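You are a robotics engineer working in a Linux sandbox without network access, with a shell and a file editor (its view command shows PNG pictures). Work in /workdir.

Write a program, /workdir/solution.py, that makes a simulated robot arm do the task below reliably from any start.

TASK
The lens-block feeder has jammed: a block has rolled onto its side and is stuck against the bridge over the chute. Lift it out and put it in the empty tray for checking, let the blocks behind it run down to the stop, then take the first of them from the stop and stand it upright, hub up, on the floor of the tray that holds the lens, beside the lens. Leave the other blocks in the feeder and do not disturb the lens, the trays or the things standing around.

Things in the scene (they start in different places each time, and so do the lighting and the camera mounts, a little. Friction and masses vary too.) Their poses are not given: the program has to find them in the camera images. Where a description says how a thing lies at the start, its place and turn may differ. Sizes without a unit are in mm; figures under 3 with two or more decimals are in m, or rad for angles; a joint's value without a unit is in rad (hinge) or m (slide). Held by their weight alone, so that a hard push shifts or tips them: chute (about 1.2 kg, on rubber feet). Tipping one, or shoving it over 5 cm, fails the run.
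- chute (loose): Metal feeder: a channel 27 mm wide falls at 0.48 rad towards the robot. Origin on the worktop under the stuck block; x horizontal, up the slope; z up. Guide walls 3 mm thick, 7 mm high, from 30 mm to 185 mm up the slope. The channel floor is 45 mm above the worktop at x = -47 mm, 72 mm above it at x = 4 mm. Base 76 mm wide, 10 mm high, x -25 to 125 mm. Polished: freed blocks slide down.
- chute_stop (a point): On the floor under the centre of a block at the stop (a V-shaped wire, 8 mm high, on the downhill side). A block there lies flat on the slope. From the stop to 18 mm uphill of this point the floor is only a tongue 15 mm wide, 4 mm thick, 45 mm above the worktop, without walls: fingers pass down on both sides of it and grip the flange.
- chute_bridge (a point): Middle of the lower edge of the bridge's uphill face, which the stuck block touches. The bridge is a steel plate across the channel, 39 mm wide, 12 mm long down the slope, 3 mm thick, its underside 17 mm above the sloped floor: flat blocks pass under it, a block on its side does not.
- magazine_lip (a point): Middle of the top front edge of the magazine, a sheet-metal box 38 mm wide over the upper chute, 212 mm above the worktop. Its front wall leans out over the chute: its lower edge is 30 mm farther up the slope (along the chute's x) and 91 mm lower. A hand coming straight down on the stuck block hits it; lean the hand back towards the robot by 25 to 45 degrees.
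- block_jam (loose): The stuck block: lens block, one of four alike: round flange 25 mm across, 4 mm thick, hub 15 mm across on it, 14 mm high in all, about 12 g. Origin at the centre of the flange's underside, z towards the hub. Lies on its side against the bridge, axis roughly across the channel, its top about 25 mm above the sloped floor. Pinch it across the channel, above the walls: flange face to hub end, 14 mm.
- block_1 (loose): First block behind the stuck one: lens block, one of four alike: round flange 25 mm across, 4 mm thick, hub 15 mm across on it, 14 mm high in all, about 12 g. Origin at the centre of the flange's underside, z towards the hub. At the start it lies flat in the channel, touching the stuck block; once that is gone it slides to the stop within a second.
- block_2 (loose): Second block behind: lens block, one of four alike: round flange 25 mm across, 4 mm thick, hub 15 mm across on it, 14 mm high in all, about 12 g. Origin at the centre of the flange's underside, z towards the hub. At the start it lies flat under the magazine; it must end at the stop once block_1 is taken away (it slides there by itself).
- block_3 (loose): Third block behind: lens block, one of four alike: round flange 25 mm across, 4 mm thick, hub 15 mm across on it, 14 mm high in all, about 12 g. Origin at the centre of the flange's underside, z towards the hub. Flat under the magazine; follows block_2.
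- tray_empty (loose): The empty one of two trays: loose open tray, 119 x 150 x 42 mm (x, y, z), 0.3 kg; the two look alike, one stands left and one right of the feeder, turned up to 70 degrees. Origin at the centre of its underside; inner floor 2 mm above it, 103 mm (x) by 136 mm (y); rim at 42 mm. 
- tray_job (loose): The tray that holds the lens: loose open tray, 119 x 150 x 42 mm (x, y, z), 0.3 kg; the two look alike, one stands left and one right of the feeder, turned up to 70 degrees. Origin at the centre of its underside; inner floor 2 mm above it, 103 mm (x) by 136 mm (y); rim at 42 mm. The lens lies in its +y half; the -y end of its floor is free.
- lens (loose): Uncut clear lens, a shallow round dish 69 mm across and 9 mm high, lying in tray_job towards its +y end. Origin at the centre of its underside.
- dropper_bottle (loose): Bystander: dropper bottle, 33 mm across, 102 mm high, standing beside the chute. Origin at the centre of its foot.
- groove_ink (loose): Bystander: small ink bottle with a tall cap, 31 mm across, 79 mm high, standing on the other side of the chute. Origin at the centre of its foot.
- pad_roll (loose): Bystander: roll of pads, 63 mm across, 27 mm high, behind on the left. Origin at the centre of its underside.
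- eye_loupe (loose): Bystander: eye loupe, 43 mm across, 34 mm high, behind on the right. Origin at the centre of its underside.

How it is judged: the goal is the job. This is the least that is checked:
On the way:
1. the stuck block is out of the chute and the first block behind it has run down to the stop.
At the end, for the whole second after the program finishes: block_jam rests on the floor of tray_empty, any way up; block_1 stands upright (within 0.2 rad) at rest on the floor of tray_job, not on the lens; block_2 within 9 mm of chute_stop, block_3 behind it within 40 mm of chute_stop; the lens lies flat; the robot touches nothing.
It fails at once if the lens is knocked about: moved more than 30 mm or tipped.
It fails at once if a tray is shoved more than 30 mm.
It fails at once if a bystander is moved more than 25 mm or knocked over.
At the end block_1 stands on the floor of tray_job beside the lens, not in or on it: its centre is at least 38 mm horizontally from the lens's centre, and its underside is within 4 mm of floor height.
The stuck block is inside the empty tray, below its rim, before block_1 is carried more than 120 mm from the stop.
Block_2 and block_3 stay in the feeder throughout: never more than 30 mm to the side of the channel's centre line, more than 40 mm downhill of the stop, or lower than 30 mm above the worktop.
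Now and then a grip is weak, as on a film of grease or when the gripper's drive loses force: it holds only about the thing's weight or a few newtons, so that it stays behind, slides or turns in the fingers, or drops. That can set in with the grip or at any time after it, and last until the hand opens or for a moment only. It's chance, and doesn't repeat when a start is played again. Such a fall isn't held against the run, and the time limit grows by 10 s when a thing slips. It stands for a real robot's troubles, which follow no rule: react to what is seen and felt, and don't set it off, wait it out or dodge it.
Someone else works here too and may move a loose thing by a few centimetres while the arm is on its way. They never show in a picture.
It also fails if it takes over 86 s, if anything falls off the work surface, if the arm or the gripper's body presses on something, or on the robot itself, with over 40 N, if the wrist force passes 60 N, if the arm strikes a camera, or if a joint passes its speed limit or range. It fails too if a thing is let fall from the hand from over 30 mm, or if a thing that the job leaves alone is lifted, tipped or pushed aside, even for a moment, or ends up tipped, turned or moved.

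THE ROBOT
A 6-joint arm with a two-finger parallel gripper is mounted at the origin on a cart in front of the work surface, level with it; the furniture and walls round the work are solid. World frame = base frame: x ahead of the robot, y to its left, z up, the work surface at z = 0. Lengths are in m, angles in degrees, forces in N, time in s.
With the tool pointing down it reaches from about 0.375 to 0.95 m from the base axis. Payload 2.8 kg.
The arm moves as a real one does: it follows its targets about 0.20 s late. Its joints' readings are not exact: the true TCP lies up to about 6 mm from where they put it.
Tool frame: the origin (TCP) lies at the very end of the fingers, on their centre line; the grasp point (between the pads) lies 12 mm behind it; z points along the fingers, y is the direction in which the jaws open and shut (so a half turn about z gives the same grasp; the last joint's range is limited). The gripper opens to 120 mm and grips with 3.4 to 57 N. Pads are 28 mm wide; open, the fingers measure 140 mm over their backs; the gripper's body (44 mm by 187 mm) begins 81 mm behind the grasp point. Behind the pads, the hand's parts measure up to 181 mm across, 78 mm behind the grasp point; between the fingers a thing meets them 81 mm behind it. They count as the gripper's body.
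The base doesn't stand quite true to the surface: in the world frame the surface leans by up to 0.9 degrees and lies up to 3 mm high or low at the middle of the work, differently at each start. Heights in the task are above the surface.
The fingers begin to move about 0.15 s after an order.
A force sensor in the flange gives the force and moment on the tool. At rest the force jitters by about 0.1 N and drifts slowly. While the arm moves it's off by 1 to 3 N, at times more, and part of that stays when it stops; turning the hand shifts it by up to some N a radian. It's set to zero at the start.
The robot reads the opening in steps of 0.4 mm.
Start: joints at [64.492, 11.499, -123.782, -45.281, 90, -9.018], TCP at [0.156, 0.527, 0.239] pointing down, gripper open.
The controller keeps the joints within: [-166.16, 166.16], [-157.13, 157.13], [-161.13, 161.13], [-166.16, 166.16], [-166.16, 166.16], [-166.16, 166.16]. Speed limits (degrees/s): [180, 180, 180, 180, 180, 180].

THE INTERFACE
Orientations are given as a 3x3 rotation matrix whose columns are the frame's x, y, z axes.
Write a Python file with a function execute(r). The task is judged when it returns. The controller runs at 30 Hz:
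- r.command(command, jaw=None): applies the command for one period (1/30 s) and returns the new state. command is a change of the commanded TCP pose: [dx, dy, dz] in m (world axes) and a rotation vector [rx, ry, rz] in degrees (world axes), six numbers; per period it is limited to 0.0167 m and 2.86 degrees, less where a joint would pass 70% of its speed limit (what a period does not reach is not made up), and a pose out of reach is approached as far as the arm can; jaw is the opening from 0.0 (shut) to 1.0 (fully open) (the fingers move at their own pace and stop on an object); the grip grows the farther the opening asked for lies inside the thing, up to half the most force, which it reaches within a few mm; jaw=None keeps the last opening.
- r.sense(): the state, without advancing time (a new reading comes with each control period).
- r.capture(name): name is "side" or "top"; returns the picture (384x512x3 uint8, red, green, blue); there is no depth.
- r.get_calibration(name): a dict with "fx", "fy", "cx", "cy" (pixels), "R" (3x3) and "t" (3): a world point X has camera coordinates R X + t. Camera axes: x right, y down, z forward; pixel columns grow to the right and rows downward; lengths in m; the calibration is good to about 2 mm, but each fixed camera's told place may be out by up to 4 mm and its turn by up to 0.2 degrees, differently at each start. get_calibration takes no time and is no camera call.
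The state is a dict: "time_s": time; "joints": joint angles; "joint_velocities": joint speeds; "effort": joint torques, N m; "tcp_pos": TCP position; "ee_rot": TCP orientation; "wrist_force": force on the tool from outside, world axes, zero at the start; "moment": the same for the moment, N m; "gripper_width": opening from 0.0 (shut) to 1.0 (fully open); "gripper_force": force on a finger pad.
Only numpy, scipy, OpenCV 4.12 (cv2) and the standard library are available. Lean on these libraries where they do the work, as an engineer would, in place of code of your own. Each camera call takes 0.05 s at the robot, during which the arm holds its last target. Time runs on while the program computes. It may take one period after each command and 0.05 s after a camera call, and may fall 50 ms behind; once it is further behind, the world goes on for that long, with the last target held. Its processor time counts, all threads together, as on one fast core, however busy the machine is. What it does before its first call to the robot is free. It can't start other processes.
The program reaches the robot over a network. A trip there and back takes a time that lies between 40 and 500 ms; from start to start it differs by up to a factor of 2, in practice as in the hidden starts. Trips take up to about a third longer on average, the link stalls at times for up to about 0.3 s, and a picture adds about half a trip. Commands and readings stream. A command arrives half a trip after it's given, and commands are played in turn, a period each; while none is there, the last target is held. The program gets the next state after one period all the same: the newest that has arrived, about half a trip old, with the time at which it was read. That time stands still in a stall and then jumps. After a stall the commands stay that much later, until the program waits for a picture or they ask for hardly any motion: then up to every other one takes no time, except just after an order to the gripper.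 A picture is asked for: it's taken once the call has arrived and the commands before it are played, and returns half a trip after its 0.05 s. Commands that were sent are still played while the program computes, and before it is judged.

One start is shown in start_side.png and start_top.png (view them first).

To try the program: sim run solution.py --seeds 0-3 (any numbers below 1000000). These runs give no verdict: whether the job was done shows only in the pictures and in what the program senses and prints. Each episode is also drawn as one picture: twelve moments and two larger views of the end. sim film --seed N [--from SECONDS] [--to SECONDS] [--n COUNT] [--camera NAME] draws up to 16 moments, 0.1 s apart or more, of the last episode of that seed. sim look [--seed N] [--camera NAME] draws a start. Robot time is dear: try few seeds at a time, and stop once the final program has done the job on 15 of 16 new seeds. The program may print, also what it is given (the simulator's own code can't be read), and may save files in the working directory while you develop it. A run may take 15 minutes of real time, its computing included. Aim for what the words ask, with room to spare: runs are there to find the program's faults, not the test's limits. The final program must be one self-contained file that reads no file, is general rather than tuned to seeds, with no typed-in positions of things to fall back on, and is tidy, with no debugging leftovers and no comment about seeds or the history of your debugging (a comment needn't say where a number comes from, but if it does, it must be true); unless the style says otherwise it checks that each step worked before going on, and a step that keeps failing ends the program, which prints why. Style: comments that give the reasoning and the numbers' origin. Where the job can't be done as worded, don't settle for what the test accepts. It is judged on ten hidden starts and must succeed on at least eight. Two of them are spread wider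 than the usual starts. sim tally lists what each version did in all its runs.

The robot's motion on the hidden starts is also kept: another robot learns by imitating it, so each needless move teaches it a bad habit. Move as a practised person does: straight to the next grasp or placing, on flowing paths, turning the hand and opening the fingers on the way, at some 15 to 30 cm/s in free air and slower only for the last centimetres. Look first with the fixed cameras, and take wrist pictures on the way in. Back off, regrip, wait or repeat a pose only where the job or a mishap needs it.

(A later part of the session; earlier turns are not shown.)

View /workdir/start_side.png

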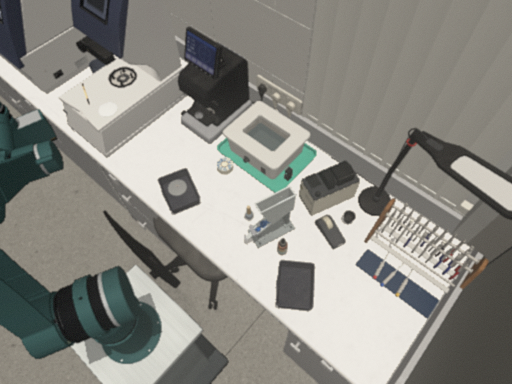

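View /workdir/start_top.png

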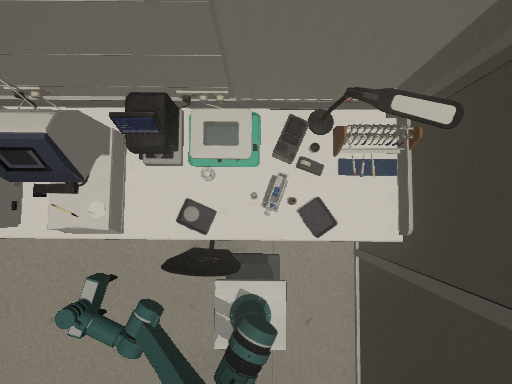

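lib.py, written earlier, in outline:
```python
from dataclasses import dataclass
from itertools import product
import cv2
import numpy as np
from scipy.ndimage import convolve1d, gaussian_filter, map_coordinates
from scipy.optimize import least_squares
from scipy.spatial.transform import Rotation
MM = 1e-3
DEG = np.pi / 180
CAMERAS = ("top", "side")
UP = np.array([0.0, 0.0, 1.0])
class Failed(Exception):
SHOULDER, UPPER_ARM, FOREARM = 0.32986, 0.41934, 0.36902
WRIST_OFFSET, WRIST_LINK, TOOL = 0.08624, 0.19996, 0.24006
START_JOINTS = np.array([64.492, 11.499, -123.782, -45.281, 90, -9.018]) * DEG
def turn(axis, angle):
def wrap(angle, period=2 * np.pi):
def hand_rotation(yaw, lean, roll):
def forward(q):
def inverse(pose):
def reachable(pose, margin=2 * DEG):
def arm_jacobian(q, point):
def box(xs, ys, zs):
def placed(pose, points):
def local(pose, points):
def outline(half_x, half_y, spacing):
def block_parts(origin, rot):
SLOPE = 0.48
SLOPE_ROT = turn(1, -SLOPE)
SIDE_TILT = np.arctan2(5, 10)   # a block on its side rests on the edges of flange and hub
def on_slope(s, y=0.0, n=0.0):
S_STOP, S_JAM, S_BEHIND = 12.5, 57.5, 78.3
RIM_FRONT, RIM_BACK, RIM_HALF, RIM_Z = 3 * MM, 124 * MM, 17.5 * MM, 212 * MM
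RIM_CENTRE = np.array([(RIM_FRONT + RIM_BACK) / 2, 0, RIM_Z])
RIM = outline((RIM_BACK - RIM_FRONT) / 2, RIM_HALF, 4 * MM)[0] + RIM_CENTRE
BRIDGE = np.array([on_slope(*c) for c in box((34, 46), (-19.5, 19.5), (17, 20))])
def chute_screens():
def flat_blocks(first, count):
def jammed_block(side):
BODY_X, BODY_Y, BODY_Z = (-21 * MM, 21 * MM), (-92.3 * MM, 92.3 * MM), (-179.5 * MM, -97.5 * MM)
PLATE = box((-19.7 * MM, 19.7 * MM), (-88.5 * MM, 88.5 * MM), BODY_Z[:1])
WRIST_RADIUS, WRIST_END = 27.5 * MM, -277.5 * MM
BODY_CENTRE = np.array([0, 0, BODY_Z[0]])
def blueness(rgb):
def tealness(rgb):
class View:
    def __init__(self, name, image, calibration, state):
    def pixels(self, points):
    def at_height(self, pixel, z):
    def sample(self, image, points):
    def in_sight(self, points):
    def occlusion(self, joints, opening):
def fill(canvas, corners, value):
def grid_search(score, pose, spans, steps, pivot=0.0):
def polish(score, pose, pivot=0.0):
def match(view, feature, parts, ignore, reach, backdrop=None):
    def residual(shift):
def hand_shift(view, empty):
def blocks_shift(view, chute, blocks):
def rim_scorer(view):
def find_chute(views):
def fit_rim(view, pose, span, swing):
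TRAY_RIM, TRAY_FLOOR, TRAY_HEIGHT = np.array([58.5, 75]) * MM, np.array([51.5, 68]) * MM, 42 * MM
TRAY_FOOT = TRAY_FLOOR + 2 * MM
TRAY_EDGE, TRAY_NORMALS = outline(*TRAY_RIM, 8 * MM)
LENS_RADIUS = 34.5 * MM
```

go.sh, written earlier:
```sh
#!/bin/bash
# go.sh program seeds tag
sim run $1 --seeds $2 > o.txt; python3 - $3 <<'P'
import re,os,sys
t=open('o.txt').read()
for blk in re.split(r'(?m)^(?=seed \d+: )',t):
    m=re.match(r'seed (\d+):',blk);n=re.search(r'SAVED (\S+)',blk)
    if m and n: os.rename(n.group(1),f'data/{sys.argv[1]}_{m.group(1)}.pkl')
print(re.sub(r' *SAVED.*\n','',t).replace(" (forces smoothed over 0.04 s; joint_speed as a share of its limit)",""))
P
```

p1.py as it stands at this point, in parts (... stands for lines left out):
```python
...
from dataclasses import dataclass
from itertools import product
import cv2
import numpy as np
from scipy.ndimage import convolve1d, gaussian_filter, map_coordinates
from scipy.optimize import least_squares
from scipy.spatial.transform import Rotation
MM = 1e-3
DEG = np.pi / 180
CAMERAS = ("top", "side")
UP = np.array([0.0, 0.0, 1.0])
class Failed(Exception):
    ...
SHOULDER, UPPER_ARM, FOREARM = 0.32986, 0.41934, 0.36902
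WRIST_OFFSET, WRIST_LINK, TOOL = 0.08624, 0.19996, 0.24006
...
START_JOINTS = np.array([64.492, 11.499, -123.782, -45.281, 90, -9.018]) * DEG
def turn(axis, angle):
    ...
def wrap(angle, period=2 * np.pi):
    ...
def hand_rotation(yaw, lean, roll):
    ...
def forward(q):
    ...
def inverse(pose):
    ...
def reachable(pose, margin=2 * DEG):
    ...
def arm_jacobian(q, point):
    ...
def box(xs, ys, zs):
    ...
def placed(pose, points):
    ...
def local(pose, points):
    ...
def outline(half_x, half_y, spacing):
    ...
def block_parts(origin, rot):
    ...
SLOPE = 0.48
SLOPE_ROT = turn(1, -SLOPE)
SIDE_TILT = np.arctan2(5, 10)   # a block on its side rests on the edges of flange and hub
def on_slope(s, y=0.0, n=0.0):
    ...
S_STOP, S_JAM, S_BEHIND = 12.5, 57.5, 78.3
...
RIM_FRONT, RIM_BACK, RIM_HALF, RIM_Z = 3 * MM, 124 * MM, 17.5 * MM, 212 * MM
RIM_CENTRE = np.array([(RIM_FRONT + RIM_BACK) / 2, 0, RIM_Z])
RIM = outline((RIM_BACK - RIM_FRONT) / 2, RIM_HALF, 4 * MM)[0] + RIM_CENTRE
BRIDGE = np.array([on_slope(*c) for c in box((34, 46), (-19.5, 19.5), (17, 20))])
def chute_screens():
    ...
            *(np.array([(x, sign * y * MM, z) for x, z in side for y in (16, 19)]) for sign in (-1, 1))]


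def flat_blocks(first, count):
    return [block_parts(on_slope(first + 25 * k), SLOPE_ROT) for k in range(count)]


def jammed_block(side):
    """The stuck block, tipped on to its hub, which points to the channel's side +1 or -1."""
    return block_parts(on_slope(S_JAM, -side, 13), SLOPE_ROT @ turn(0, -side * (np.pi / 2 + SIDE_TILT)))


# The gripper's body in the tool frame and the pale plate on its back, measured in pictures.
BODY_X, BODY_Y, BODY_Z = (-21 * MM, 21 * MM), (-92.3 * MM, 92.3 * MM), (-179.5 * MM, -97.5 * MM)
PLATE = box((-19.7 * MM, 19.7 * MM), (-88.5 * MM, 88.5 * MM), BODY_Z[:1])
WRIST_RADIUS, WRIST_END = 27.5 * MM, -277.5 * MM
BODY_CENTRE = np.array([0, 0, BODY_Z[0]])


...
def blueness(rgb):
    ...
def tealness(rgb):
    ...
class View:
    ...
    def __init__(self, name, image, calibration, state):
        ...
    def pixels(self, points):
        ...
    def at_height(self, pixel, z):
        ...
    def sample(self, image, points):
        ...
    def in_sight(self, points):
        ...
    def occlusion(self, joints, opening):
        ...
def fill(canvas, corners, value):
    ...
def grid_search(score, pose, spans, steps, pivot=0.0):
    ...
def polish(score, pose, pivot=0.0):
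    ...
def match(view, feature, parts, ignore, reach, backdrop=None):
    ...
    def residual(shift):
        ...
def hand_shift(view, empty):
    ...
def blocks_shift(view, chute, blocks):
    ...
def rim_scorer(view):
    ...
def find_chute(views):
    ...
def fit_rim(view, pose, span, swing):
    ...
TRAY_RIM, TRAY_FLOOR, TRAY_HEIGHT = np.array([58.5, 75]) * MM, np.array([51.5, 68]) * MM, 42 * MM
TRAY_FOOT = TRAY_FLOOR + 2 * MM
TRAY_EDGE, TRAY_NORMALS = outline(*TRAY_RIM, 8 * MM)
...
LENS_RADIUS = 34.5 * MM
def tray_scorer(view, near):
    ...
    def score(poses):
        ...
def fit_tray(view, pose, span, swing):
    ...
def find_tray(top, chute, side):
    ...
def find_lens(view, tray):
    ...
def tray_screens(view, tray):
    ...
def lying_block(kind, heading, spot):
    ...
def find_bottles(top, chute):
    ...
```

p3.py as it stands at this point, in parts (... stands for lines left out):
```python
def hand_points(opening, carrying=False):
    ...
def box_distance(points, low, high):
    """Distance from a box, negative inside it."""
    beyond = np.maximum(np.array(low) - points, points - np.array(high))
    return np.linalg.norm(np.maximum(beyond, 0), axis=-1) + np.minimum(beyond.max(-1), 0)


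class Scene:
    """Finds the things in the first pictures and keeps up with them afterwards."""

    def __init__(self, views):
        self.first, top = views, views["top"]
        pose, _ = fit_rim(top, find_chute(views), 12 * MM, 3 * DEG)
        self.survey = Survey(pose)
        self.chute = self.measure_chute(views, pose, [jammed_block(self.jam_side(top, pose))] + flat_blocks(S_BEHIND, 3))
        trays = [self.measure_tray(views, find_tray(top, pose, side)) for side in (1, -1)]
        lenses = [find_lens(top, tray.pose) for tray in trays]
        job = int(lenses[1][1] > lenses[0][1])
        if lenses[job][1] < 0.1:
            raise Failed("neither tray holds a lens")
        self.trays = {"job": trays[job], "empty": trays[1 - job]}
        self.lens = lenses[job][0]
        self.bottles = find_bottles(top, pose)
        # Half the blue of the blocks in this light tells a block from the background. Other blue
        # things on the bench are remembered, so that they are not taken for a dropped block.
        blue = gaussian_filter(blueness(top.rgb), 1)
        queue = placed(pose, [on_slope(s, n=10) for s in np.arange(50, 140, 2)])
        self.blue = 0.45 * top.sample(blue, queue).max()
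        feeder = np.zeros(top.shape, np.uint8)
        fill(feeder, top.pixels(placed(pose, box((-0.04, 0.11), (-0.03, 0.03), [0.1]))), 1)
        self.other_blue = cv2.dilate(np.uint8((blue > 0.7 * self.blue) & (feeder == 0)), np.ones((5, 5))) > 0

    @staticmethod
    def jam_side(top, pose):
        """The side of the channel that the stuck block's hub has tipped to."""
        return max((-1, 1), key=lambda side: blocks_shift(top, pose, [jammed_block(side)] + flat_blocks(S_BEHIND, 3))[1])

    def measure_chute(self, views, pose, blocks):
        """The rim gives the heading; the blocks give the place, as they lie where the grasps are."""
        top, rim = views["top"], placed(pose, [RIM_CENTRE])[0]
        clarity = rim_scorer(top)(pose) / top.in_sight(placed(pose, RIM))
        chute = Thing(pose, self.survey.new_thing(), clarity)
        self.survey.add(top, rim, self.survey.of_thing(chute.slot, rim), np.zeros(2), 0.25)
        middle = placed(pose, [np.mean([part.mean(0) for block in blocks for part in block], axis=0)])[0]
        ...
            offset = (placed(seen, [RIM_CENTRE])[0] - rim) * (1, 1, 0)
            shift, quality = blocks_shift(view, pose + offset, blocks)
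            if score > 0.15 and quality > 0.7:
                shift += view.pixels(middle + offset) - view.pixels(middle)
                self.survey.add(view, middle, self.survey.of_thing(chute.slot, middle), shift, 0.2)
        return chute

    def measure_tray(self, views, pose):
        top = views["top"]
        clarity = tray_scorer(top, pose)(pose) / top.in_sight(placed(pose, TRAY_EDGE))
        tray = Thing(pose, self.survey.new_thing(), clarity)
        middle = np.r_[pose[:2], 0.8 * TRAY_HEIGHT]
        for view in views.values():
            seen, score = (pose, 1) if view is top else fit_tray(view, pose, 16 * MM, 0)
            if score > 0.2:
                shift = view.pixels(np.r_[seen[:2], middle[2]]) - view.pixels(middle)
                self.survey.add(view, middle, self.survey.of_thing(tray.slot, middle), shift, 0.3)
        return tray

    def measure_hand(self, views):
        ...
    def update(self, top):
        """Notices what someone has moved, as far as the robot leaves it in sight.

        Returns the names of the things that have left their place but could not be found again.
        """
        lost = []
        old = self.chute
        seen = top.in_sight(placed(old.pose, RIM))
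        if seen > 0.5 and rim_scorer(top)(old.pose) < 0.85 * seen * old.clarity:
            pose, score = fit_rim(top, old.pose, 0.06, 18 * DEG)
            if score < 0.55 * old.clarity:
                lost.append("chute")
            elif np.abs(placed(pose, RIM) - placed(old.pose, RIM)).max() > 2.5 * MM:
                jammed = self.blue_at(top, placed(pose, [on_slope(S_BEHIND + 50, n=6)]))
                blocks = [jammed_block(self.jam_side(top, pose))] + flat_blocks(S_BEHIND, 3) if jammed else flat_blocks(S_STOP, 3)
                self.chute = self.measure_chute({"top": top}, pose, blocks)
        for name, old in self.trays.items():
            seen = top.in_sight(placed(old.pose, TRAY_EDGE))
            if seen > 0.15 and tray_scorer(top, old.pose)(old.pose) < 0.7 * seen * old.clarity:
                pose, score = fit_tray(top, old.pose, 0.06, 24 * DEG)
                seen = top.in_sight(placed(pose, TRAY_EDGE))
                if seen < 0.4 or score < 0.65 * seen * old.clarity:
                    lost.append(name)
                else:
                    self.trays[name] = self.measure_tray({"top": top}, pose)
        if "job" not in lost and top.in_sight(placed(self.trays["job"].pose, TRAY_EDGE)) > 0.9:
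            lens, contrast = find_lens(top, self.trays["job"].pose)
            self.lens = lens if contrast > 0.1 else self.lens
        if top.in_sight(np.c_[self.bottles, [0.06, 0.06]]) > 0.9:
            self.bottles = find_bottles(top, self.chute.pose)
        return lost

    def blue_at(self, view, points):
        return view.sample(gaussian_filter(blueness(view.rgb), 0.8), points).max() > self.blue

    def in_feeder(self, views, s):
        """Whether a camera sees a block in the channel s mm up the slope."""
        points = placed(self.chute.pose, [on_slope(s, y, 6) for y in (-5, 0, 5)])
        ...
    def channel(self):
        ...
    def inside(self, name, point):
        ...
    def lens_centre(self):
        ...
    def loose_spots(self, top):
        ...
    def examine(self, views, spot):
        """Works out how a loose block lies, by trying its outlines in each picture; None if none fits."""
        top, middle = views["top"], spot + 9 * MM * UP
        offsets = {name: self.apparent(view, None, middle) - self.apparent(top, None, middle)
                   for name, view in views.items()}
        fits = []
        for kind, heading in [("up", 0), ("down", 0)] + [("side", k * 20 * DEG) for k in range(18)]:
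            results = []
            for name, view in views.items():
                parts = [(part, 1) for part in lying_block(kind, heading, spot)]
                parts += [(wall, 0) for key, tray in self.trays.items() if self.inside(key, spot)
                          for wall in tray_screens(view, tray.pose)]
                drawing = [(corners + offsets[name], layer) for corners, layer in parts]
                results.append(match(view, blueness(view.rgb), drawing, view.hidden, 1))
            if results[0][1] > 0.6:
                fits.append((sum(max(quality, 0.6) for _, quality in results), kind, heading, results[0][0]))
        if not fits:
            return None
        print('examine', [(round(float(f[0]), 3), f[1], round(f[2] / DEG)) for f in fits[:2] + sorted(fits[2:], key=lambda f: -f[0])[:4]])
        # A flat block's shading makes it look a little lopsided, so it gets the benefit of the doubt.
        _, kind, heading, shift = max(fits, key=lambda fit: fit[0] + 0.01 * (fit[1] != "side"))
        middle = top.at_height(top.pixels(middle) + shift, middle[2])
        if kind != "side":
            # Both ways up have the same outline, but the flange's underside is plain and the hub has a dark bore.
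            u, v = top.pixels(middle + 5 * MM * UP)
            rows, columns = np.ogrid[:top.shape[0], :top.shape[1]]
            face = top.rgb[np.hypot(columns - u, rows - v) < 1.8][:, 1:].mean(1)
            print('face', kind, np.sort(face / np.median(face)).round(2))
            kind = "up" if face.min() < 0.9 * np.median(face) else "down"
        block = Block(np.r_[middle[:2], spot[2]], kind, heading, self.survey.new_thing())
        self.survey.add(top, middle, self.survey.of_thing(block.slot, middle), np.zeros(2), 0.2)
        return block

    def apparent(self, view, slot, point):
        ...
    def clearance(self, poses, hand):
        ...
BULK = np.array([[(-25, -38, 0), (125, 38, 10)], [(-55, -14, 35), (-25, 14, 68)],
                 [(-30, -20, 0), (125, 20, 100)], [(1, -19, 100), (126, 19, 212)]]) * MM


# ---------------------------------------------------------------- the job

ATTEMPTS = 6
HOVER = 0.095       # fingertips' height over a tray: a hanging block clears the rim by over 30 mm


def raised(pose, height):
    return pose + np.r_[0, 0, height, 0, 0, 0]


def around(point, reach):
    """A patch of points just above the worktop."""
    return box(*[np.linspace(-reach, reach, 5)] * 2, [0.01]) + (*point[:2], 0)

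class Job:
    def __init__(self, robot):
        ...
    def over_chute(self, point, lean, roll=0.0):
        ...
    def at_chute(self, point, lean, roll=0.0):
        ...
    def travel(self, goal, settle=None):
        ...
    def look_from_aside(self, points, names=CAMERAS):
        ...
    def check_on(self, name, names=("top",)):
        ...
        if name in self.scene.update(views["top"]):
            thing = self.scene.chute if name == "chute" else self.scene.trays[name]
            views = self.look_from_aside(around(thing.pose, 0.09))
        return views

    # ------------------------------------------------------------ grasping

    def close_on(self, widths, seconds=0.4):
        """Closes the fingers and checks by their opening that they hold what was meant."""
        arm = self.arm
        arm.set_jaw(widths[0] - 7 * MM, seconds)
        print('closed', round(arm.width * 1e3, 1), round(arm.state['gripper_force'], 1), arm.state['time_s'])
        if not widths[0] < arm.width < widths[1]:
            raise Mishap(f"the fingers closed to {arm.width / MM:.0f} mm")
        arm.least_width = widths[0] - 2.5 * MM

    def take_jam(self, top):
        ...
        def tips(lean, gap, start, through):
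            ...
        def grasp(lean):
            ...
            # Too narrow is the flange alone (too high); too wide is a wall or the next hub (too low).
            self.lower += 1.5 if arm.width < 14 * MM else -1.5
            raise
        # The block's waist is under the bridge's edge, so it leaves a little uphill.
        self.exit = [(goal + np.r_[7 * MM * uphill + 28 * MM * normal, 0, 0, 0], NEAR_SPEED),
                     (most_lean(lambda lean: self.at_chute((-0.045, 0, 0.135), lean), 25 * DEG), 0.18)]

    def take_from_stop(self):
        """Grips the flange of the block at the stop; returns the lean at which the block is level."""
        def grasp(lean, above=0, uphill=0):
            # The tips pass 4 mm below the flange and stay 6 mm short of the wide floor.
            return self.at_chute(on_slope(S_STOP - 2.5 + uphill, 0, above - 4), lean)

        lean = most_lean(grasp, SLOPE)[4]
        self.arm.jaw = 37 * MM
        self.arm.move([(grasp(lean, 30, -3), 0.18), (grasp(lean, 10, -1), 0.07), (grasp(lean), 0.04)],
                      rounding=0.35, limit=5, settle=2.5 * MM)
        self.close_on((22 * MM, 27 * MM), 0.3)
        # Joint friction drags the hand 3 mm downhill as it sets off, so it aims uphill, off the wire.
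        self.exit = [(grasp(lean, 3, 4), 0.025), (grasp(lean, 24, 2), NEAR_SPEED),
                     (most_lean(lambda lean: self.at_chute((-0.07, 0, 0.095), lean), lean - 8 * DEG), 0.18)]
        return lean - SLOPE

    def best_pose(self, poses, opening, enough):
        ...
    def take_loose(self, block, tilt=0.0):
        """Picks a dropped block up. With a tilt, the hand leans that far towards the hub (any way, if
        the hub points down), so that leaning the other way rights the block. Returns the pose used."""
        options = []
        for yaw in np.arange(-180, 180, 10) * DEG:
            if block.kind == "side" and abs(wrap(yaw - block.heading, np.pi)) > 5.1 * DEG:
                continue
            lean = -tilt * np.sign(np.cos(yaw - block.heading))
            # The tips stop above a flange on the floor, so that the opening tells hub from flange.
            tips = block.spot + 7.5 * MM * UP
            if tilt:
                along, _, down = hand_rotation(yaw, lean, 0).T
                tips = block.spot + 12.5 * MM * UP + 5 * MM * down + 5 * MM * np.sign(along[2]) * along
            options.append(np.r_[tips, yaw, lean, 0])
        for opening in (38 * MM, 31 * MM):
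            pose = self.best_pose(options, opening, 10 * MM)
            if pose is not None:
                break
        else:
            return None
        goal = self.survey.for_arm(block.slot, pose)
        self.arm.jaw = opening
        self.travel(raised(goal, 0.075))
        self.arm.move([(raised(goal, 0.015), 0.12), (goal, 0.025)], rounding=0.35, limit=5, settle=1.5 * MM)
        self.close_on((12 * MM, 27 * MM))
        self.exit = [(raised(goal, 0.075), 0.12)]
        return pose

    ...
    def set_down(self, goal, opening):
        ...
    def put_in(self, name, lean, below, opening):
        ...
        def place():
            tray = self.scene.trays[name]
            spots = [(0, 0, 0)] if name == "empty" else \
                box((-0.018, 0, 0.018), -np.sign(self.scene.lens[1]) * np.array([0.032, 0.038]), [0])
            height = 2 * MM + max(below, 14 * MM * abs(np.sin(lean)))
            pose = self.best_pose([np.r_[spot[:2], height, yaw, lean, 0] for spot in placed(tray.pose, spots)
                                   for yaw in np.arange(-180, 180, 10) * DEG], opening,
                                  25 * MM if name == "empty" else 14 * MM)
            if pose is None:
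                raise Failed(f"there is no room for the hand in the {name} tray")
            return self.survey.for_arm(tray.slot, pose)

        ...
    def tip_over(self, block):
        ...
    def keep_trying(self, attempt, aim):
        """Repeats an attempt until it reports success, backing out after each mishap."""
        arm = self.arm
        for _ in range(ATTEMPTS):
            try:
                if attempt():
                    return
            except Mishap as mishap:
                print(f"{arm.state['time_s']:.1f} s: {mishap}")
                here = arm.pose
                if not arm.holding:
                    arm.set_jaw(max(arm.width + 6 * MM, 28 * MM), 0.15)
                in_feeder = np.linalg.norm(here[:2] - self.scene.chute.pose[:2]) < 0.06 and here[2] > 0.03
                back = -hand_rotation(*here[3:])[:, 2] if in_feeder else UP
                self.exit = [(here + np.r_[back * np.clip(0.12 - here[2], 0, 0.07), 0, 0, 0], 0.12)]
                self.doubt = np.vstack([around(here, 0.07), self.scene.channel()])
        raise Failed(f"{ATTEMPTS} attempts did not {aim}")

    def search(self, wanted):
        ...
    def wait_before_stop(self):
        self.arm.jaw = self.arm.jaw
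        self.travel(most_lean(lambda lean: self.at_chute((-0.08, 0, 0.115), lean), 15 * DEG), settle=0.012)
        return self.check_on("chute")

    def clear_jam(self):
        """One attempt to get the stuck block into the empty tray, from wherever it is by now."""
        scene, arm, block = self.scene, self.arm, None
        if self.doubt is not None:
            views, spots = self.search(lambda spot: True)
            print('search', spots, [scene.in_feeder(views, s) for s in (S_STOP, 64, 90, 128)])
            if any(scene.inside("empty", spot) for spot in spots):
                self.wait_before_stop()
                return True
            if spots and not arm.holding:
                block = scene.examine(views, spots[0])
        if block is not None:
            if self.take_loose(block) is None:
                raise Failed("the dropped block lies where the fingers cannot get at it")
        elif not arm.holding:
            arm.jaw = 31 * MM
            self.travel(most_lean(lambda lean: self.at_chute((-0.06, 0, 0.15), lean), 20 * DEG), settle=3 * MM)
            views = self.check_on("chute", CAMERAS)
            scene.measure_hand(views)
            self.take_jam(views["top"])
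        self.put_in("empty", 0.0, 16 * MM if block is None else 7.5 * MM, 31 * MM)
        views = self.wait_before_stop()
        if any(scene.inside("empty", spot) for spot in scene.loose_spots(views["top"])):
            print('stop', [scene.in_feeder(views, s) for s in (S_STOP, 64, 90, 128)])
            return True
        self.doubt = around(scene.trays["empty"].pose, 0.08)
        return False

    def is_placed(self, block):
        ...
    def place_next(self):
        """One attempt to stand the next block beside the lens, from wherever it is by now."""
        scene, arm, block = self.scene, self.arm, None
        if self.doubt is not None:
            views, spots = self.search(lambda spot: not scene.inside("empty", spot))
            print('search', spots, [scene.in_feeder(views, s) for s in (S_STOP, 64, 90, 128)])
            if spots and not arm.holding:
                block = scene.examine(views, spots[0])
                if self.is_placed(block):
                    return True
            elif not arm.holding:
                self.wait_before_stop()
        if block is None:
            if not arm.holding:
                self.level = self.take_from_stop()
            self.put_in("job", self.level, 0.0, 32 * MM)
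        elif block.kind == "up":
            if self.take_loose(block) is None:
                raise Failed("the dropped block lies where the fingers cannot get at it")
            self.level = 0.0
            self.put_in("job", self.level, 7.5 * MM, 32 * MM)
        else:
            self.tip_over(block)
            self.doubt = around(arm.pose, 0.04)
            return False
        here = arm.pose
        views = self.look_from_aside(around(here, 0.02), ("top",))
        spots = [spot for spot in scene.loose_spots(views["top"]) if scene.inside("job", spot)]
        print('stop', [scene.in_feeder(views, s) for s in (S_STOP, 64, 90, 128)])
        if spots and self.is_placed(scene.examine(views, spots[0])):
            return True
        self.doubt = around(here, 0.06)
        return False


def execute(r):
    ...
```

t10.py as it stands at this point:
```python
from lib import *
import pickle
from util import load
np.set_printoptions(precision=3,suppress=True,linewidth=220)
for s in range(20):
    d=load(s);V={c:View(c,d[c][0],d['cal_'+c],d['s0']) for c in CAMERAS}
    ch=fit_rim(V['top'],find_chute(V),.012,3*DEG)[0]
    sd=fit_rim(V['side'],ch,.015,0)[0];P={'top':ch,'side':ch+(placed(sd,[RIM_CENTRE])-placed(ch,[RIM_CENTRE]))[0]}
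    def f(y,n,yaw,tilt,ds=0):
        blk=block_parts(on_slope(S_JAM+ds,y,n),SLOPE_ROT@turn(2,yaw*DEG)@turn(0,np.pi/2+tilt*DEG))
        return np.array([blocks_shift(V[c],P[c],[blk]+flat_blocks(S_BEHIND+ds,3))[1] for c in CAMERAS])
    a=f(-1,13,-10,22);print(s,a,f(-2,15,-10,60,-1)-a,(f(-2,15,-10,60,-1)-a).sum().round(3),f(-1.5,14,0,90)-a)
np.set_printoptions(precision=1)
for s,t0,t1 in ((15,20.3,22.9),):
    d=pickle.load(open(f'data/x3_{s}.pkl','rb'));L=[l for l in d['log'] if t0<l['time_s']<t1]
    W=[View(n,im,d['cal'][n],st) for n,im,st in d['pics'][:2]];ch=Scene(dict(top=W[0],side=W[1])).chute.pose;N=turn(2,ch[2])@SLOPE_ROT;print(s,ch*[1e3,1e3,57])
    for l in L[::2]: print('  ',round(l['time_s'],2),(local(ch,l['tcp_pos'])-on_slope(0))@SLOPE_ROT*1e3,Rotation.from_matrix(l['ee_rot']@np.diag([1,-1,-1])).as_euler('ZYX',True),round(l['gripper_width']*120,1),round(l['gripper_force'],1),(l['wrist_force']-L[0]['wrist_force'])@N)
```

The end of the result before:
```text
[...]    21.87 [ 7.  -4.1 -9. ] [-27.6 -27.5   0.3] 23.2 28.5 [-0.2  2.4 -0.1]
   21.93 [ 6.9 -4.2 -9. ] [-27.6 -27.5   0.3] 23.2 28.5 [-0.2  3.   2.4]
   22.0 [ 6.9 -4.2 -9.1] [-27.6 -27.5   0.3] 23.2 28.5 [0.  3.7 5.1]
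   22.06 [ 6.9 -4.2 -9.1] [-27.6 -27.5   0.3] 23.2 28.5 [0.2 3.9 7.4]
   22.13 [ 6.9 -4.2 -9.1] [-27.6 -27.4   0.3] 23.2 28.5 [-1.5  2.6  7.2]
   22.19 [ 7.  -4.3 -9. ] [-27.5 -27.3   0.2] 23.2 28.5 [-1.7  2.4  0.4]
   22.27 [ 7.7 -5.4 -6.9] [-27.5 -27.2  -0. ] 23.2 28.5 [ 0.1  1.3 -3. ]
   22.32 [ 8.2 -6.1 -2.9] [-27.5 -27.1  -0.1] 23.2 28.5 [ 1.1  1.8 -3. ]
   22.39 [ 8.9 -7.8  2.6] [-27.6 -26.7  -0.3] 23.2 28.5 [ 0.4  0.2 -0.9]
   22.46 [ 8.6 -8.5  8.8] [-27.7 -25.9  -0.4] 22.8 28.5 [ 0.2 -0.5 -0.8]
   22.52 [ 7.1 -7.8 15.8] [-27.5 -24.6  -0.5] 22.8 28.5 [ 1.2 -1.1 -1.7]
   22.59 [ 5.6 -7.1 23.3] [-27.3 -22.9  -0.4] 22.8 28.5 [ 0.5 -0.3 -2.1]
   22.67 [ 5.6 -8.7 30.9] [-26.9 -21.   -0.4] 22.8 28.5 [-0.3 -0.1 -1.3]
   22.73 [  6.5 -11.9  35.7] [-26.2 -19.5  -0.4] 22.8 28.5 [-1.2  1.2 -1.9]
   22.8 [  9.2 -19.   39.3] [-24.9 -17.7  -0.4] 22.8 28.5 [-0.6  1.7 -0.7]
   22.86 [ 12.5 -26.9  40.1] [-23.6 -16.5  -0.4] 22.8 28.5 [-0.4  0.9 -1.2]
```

```bash
cd /workdir; python3 - <<'E'
s=open('p1.py').read()
a=s.index("def jammed_block");b=s.index("# The gripper's body")
s=s[:a]+'''def jammed_blocks(lie):
    """The stuck block and the three behind it; the stuck one's poses were fitted in pictures.

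    It has tipped on to its hub, which points to the channel's side lie = +1 or -1, or it has
    toppled further still (lie = 0) and shows the underside of its flange.
    """
    side = lie or -1
    s, y, n, tilt = (S_JAM, side, 13, 22 * DEG) if lie else (S_JAM - 1, -2, 15, 60 * DEG)
    rot = SLOPE_ROT @ turn(2, side * 10 * DEG) @ turn(0, -side * (np.pi / 2 + tilt))
    return [block_parts(on_slope(s, y, n), rot)] + flat_blocks(S_BEHIND, 3)


'''+s[b:]
open('p1.py','w').write(s)
s=open('p3.py').read()
s=s.replace("        self.chute = self.measure_chute(views, pose, [jammed_block(self.jam_side(top, pose))] + flat_blocks(S_BEHIND, 3))\n",
"        self.lie = self.jam_lie(views, pose)\n        self.chute = self.measure_chute(views, pose, jammed_blocks(self.lie))\n")
a=s.index("    @staticmethod\n    def jam_side");b=s.index("    def measure_tray")
s=s[:a]+'''    @staticmethod
    def chute_as_seen(view, pose):
        """The chute's nominal pose, which is the top camera's, moved to where this camera sees its rim."""
        if view.name == "top":
            return pose
        seen, score = fit_rim(view, pose, 15 * MM, 0)
        return pose + (placed(seen, [RIM_CENTRE]) - placed(pose, [RIM_CENTRE]))[0] if score > 0.15 else pose

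    def jam_lie(self, views, pose):
        """How the stuck block lies (see jammed_blocks)."""
        poses = [self.chute_as_seen(view, pose) for view in views.values()]
        return max((-1, 0, 1), key=lambda lie: sum(blocks_shift(view, seen, jammed_blocks(lie))[1]
                                                   for view, seen in zip(views.values(), poses)))

    def measure_chute(self, views, pose, blocks):
        """The rim gives the heading; the blocks give the place, as they lie where the grasps are."""
        top, rim = views["top"], placed(pose, [RIM_CENTRE])[0]
        chute = Thing(pose, self.survey.new_thing(), rim_scorer(top)(pose) / top.in_sight(placed(pose, RIM)))
        self.survey.add(top, rim, self.survey.of_thing(chute.slot, rim), np.zeros(2), 0.25)
        self.measure_blocks(views, chute, blocks)
        return chute

    def measure_blocks(self, views, chute, blocks):
        centre = [np.mean([part.mean(0) for block in blocks for part in block], axis=0)]
        middle = placed(chute.pose, centre)[0]
        for view in views.values():
            seen = self.chute_as_seen(view, chute.pose)
            shift, quality = blocks_shift(view, seen, blocks)
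            if quality > 0.7:
                shift += view.pixels(placed(seen, centre)[0]) - view.pixels(middle)
                self.survey.add(view, middle, self.survey.of_thing(chute.slot, middle), shift, 0.2)

'''+s[b:]
s=s.replace("blocks = [jammed_block(self.jam_side(top, pose))] + flat_blocks(S_BEHIND, 3) if jammed","blocks = jammed_blocks(self.lie) if jammed")
a=s.index("            if seen > 0.15 and tray_scorer");b=s.index('        if "job" not in lost')
s=s[:a]+'''            here = tray_scorer(top, old.pose)(old.pose)
            if seen < 0.15 or here > 0.8 * seen * old.clarity:
                continue
            # The hand's shadow also dims the outline, so only a clearly better fit counts as a move.
            pose, score = fit_tray(top, old.pose, 0.06, 20 * DEG)
            if score > 1.25 * here + 0.02 and score > 0.55 * old.clarity * top.in_sight(placed(pose, TRAY_EDGE)):
                if self.well_seen(top, pose):
                    self.trays[name] = self.measure_tray({"top": top}, pose)
                else:
                    lost.append(name)
            elif here < 0.45 * seen * old.clarity:
                lost.append(name)
'''+s[b:]
s=s.replace('''    def blue_at(''','''    @staticmethod
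    def well_seen(top, tray):
        """Whether enough of both a long and a short side of a tray shows to fix its place."""
        edge = placed(tray, TRAY_EDGE)
        return all(top.in_sight(edge[TRAY_NORMALS[:, axis] != 0]) > 0.18 for axis in (0, 1))

    def blue_at(''')
a=s.index("    def close_on(");b=s.index("    def take_from_stop")
s=s[:a]+'''    def close_on(self, widths, seconds=0.35):
        """Closes the fingers; true if their opening shows that they hold what was meant.

        The pads give, so a firm grip reads up to 2 mm less than the thing's width.
        """
        arm = self.arm
        arm.set_jaw(widths[0] - 6 * MM, seconds)
        print('closed', round(arm.width * 1e3, 1), round(arm.state['gripper_force'], 1), arm.state['time_s'])
        if widths[0] < arm.width < widths[1]:
            arm.least_width = widths[0] - 3 * MM
        return arm.holding

    def pad_at(self, lean, lie, gap, start, through):
        """Nominal pose for the pinch, told by the tip edge of one pad (the lower, if the hand rolls).

        The edge lies `gap` mm from the hand's centre line, begins at s = start and passes through
        the point (s, y, n). The hand rolls 15 degrees towards the hub; more would put the lower
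        finger's back on the wall.
        """
        roll = -lie * 15 * DEG
        along, across, _ = (SLOPE_ROT.T @ hand_rotation(0, lean, roll)).T
        tcp = np.array(through) + along * ((start - through[0]) / along[0] + 14) + (lie or -1) * gap * across
        return self.over_chute(on_slope(*tcp), lean, roll)

    def pinch(self, lie):
        """The pose in which to close on the stuck block, leaning as far as the joints allow."""
        def pose(lean):
            rise = np.tan(lean - SLOPE)
            start = 49.5 + 10 * rise    # 3.5 mm clear of the bridge, which ends at s = 46
            if lie:     # midway between the wall (9.6 mm, rolled) and the hub's end (13.6 mm)
                nominal = self.pad_at(lean, lie, 7, start, (S_JAM, lie * 11, 11.6 - self.lower))
            else:       # on the flange's rim, as deep as the 7 mm walls allow
                nominal = self.pad_at(lean, lie, 12, start, (start, -13.5, 8.5))
            return self.survey.for_arm(self.scene.chute.slot, nominal)
        return most_lean(pose, 37 * DEG)

    def take_jam(self):
        """Pinches the stuck block across the channel, from flange face to hub end.

        The 28 mm pads do not fit the 25 mm between the bridge and the next block's hub, and the
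        tipped block's hub end is no higher than that hub. So the hand rolls with the block: one
        finger reaches down to the hub end, beside the next hub; the other stays above it, on the
        flange. That leaves 2 mm either way in height, less than the cameras can tell, so the lower
        finger touches the bridge on its way in. A toppled block is taken by its flange's rim.
        """
        arm, chute, lie = self.arm, self.scene.chute, self.scene.lie
        uphill, _, normal = (turn(2, chute.pose[2]) @ SLOPE_ROT).T
        lean = self.pinch(lie)[4]
        # The pad's rear corner lands mid-bridge; when rolled, 4.5 mm outside the pad's face.
        height = 20 + 4.5 * np.tan(15 * DEG) * abs(lie)
        bridge = self.pad_at(lean, lie, JAM_OPENING / MM / 2, 40, (40, (lie or -1) * 15, height))
        expected = self.survey.for_arm(chute.slot, bridge)
        touched = arm.land([(raised(expected, 0.025), 0.2)], expected)
        if touched is None:
            raise Mishap("the bridge was not where it was seen")
        print('touch', normal @ (touched - expected[:3]) * 1e3, 'lie', lie, 'lean', lean / DEG, arm.state['time_s'])
        self.survey.add_touch(chute.slot, bridge, touched, normal, 0.3 * MM)
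        goal = self.pinch(lie)
        arm.move([(shifted(goal, 13.5 * MM * normal), 0.035), (goal, 0.035)], rounding=0.25, limit=20, settle=2 * MM)
        narrow, wide = (11.3 * MM, 16.5 * MM), (18.5 * MM, 26 * MM)
        if not self.close_on(narrow if lie else wide) and arm.width > narrow[0]:
            # The opening shows that the block lies the other way.
            lie = 0 if lie else -1
            arm.set_jaw(JAM_OPENING, 0.15)
            goal = self.pinch(lie)
            arm.move([(goal, 0.02)], rounding=0.25, settle=1.5 * MM)
            self.close_on(narrow if lie else wide)
        if not arm.holding:
            if lie and arm.width < narrow[0]:   # only the flange's top was caught
                self.lower = 1.5
            raise Mishap(f"the fingers closed to {arm.width / MM:.0f} mm on the stuck block")
        # The block's waist is under the bridge's edge, so it first backs the queue up a little.
        self.exit = [(shifted(goal, 4.5 * MM * uphill + 2.5 * MM * normal), 0.025),
                     (shifted(goal, 8 * MM * uphill + 28 * MM * normal), NEAR_SPEED),
                     (most_lean(lambda lean: self.at_chute((-0.045, 0, 0.135), lean), 25 * DEG), 0.18)]

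'''+s[b:]
s=s.replace("        self.close_on((22 * MM, 27 * MM), 0.3)\n",'''        if not self.close_on((21.5 * MM, 27 * MM), 0.3):
            raise Mishap(f"the fingers closed to {self.arm.width / MM:.0f} mm at the stop")
''')
s=s.replace("        self.close_on((12 * MM, 27 * MM))\n",'''        if not self.close_on((11.3 * MM, 27 * MM)):
            raise Mishap(f"the fingers closed to {self.arm.width / MM:.0f} mm on the dropped block")
''')
s=s.replace('''def raised(pose, height):
    return pose + np.r_[0, 0, height, 0, 0, 0]
''','''def shifted(pose, offset):
    return pose + np.r_[offset, 0, 0, 0]


def raised(pose, height):
    return shifted(pose, height * UP)
''')
s=s.replace("HOVER = 0.095","JAM_OPENING = 31 * MM     # clears the block either way; the fingertips still land on the bridge\nHOVER = 0.095")
s=s.replace("arm.jaw = 31 * MM","arm.jaw = JAM_OPENING").replace('self.take_jam(views["top"])','self.take_jam()')
s=s.replace("fit[0] + 0.01 *","fit[0] + 0.02 *")
s=s.replace("height = 2 * MM + max(below","height = 3.5 * MM + max(below")
s=s.replace('''                here = arm.pose
                if not arm.holding:
''','''                arm.hold(0.3)
                here = arm.pose
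                if not arm.holding:
''')
s=s.replace('''                block = scene.examine(views, spots[0])
        if block is not None:''','''                block = scene.examine(views, spots[0])
            elif not arm.holding:
                scene.lie = scene.jam_lie(views, scene.chute.pose)
        if block is not None:''')
s=s.replace('''        self.arm.jaw = self.arm.jaw
''','')
s=s.replace('''        return self.check_on("chute")
''','''        views = self.check_on("chute")
        self.scene.measure_hand(views)
        self.scene.measure_blocks(views, self.scene.chute, flat_blocks(S_STOP, 3))
        return views
''')
open('p3.py','w').write(s)
E
cat p1.py p2.py p3.py > lib.py
cat > t11.py <<'E'
from lib import *
import pickle,copy,time
np.set_printoptions(precision=1,suppress=True,linewidth=220)
rng=np.random.default_rng(0);from collections import Counter;C=Counter()
for s in (0,1,2,3,8,9,11,12,13,15):
    d=pickle.load(open(f'data/x3_{s}.pkl','rb'));W=[View(n,im,d['cal'][n],st) for n,im,st in d['pics']]
    sc=Scene(dict(top=W[0],side=W[1]))
    for v in W[2:]:
        if v.name!='top':continue
        things=dict(sc.trays,chute=sc.chute)
        k=min(things,key=lambda k:np.linalg.norm(things[k].pose[:2]-v.tcp[:2]));true=things[k].pose.copy()
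        if v.tcp[2]>.135 and k!='chute': continue
        for i in range(6):
            c=copy.copy(sc);c.survey=copy.deepcopy(sc.survey);c.trays=copy.deepcopy(sc.trays);c.chute=copy.deepcopy(sc.chute)
            a=rng.uniform(0,6.28);dp=np.r_[np.array([np.cos(a),np.sin(a)])*rng.uniform(.015,.045),rng.uniform(-.15,.15)]*(i>0)
            (c.chute if k=='chute' else c.trays[k]).pose+=dp
            lost=c.update(v);e=(c.chute if k=='chute' else c.trays[k]).pose-true
            r='lost' if lost else 'ok' if np.linalg.norm(e[:2])<.004 and abs(e[2])<.06 else 'BAD'
            C[k,i>0,r]+=1
            if r=='BAD' or (i==0 and r!='ok'): print(s,k,dp*[1e3,1e3,57],e*[1e3,1e3,57],r)
print(C)
E
OMP_NUM_THREADS=1 python3 t11.py; cat p1.py p2.py p3.py rec.py x3.py > dev.py; sed -i 's/^print(re.sub/t=re.sub(r"seed .* drawn.*\\n","",t)\nprint(re.sub/' go.sh; ./go.sh dev.py 10,14,15 x4
```

```text
1 chute [27.3 -9.2  4.4] [-24.    1.6   0.5] BAD
1 chute [-31.8  19.    3.6] [-24.    1.7   0.5] BAD
1 chute [  1.4 -30.3   7.3] [-23.8   1.7   0.4] BAD
1 chute [36.8 16.2 -7.4] [-23.8   1.7   0.4] BAD
1 chute [-15.6  23.2   8. ] [-23.8   1.6   0.5] BAD
1 chute [-21.1  -8.6  -4.4] [-23.8   1.7   0.4] BAD
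2 chute [-33.5  25.9   1. ] [-24.8  -3.9   0.3] BAD
2 chute [-18.4  -9.8   0.4] [-24.8  -3.8   0.3] BAD
2 chute [-17.5  -2.6   8.2] [-24.8  -3.9   0.4] BAD
2 chute [-13.7  -6.6   4.7] [-24.8  -3.8   0.3] BAD
3 empty [ 10.5 -27.7   8.4] [ 16.1 -22.2  -1.6] BAD
3 empty [ 13.4 -22.8  -3. ] [ 13.4 -22.8  -3. ] BAD
3 chute [-10.1 -37.3   5.1] [-18.4  -4.5   0.1] BAD
12 empty [12.1 17.1 -1.2] [ 6.5 -4.8 -3.5] BAD
12 job [ 15.9 -12.3  -6. ] [-4.1 -0.8 -2.3] BAD
12 job [12.5 12.   0.6] [ 0.5 -4.4  1.3] BAD
12 job [19.8 33.8 -8.2] [ 0.5 -4.5  1.3] BAD
12 job [-20.6  20.7  -4.8] [ 0.5 -4.4  1.3] BAD
12 job [-13.4  17.1  -3.7] [ 0.5 -4.4  1.3] BAD
13 empty [26.3 23.2 -8.4] [ 1.   5.4 -0.6] BAD
13 chute [ -0.1 -19.9   3.2] [-16.6   4.6   0.1] BAD
13 chute [-26.1  33.5   4.3] [-18.1   5.3  -0. ] BAD
15 empty [-36.1  17.4  -8.3] [-36.1  17.4  -8.3] BAD
Counter({('chute', True, 'ok'): 92, ('empty', True, 'ok'): 44, ('job', True, 'ok'): 30, ('chute', False, 'ok'): 21, ('job', True, 'lost'): 15, ('chute', True, 'BAD'): 13, ('empty', False, 'ok'): 10, ('job', False, 'ok'): 10, ('empty', True, 'BAD'): 5, ('job', True, 'BAD'): 5, ('empty', True, 'lost'): 1})
seed 10: ran (29.3 s, 0.69 s of it while the program computed)
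  peaks: {'wrist_N': 9.34, 'joint_speed': 0.43}
  printed:
      chute drift [0. 0. 0.]  update [1.   1.   1.   0.99 1.   1.01] [] []
    touch 2.5045893198432068 lie 0 lean 37.0 6.8083
    closed 22.4 28.3 8.675
      chute drift [0. 0. 0.]  update [1.   0.92 1.   1.   0.33 0.26] [] []
    set down [ 0.559 -0.059 -6.702] 22.4 14.5583
      chute drift [0. 0. 0.]  update [1.   0.92 1.   1.   1.   1.01] [] []
    stop [True, False, False, False]
    closed 23.2 28.5 19.625
      chute drift [-0.4 -0.2  0.1]  update [1.   0.91 0.34 0.32 1.   0.99] [] []
    set down [ 0.027 -0.123 -0.663] 23.2 25.1667
      chute drift [-0.4 -0.2  0.1]  update [1.   0.9  1.   0.82 1.   1.  ] [] []
    stop [True, False, False, False]
    examine [(0.973, 'up', 0), (0.974, 'down', 0), (0.97, 'side', 300), (0.967, 'side', 320), (0.962, 'side', 220), (0.961, 'side', 200)]
    face down [0.77 0.91 0.91 0.92 1.   1.21 1.3  1.39 1.4 ]
    Done.
seed 14: ran (29.7 s, 1.13 s of it while the program computed)
  peaks: {'wrist_N': 12.05, 'joint_speed': 0.48}
  printed:
      chute drift [-0.1  0.   0. ]  update [1.   1.   1.   1.   0.95 0.93] [] []
    touch -1.2684720977576271 lie 0 lean 37.0 7.125
    closed 22.4 28.3 9.025
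      chute drift [0. 0. 0.]  update [1.   1.   1.   1.   0.34 0.26] [] []
    set down None 20.9 15.4583
      chute drift [0. 0. 0.]  update [1.   0.99 1.   1.   1.   0.96] [] []
    stop [True, True, False, False]
    closed 23.2 28.5 20.6
      chute drift [-0.2 -0.2  0.1]  update [1.   0.94 0.53 0.57 1.   0.99] [] []
    set down [ 0.263 -0.134  1.158] 23.2 25.7667
      chute drift [-0.2 -0.2  0.1]  update [1.   0.94 0.78 0.65 1.   0.98] [] []
    stop [True, False, False, False]
    examine [(0.962, 'up', 0), (0.957, 'down', 0), (0.956, 'side', 300), (0.955, 'side', 280), (0.938, 'side', 260), (0.936, 'side', 320)]
    face up [0.51 0.66 0.8  0.86 1.   1.   1.05 1.13 1.23 1.29]
    Done.
seed 15: ran (28.96 s, 0.9 s of it while the program computed)
  peaks: {'wrist_N': 14.81, 'joint_speed': 0.48}
  printed:
      chute drift [0. 0. 0.]  update [1. 1. 1. 1. 1. 1.] [] []
    touch -1.1999457078010471 lie -1 lean 27.499999999999986 6.975
    closed 12.3 28.0 8.775
      chute drift [0. 0. 0.]  update [1.   0.97 1.   1.   0.47 0.45] [] []
    set down [0.416 0.26  0.106] 12.3 14.05
      chute drift [0. 0. 0.]  update [1.   0.97 1.   1.   1.   1.  ] [] []
    stop [True, False, False, False]
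    closed 22.8 28.5 19.5667
      chute drift [-1.3 -2.4  1.6]  update [1.   0.92 0.58 0.56 1.   0.99] [] []
    set down [ 0.003 -0.091 -1.551] 22.8 25.1833
      chute drift [-1.3 -2.4  1.6]  update [1.   0.93 1.   0.98 1.   0.99] [] []
    stop [True, False, False, False]
    examine [(0.975, 'up', 0), (0.976, 'down', 0), (0.968, 'side', 300), (0.966, 'side', 280), (0.959, 'side', 320), (0.958, 'side', 200)]
    face down [0.63 0.85 0.89 0.98 1.   1.06 1.12 1.14 1.2 ]
    Done.
3 run
```

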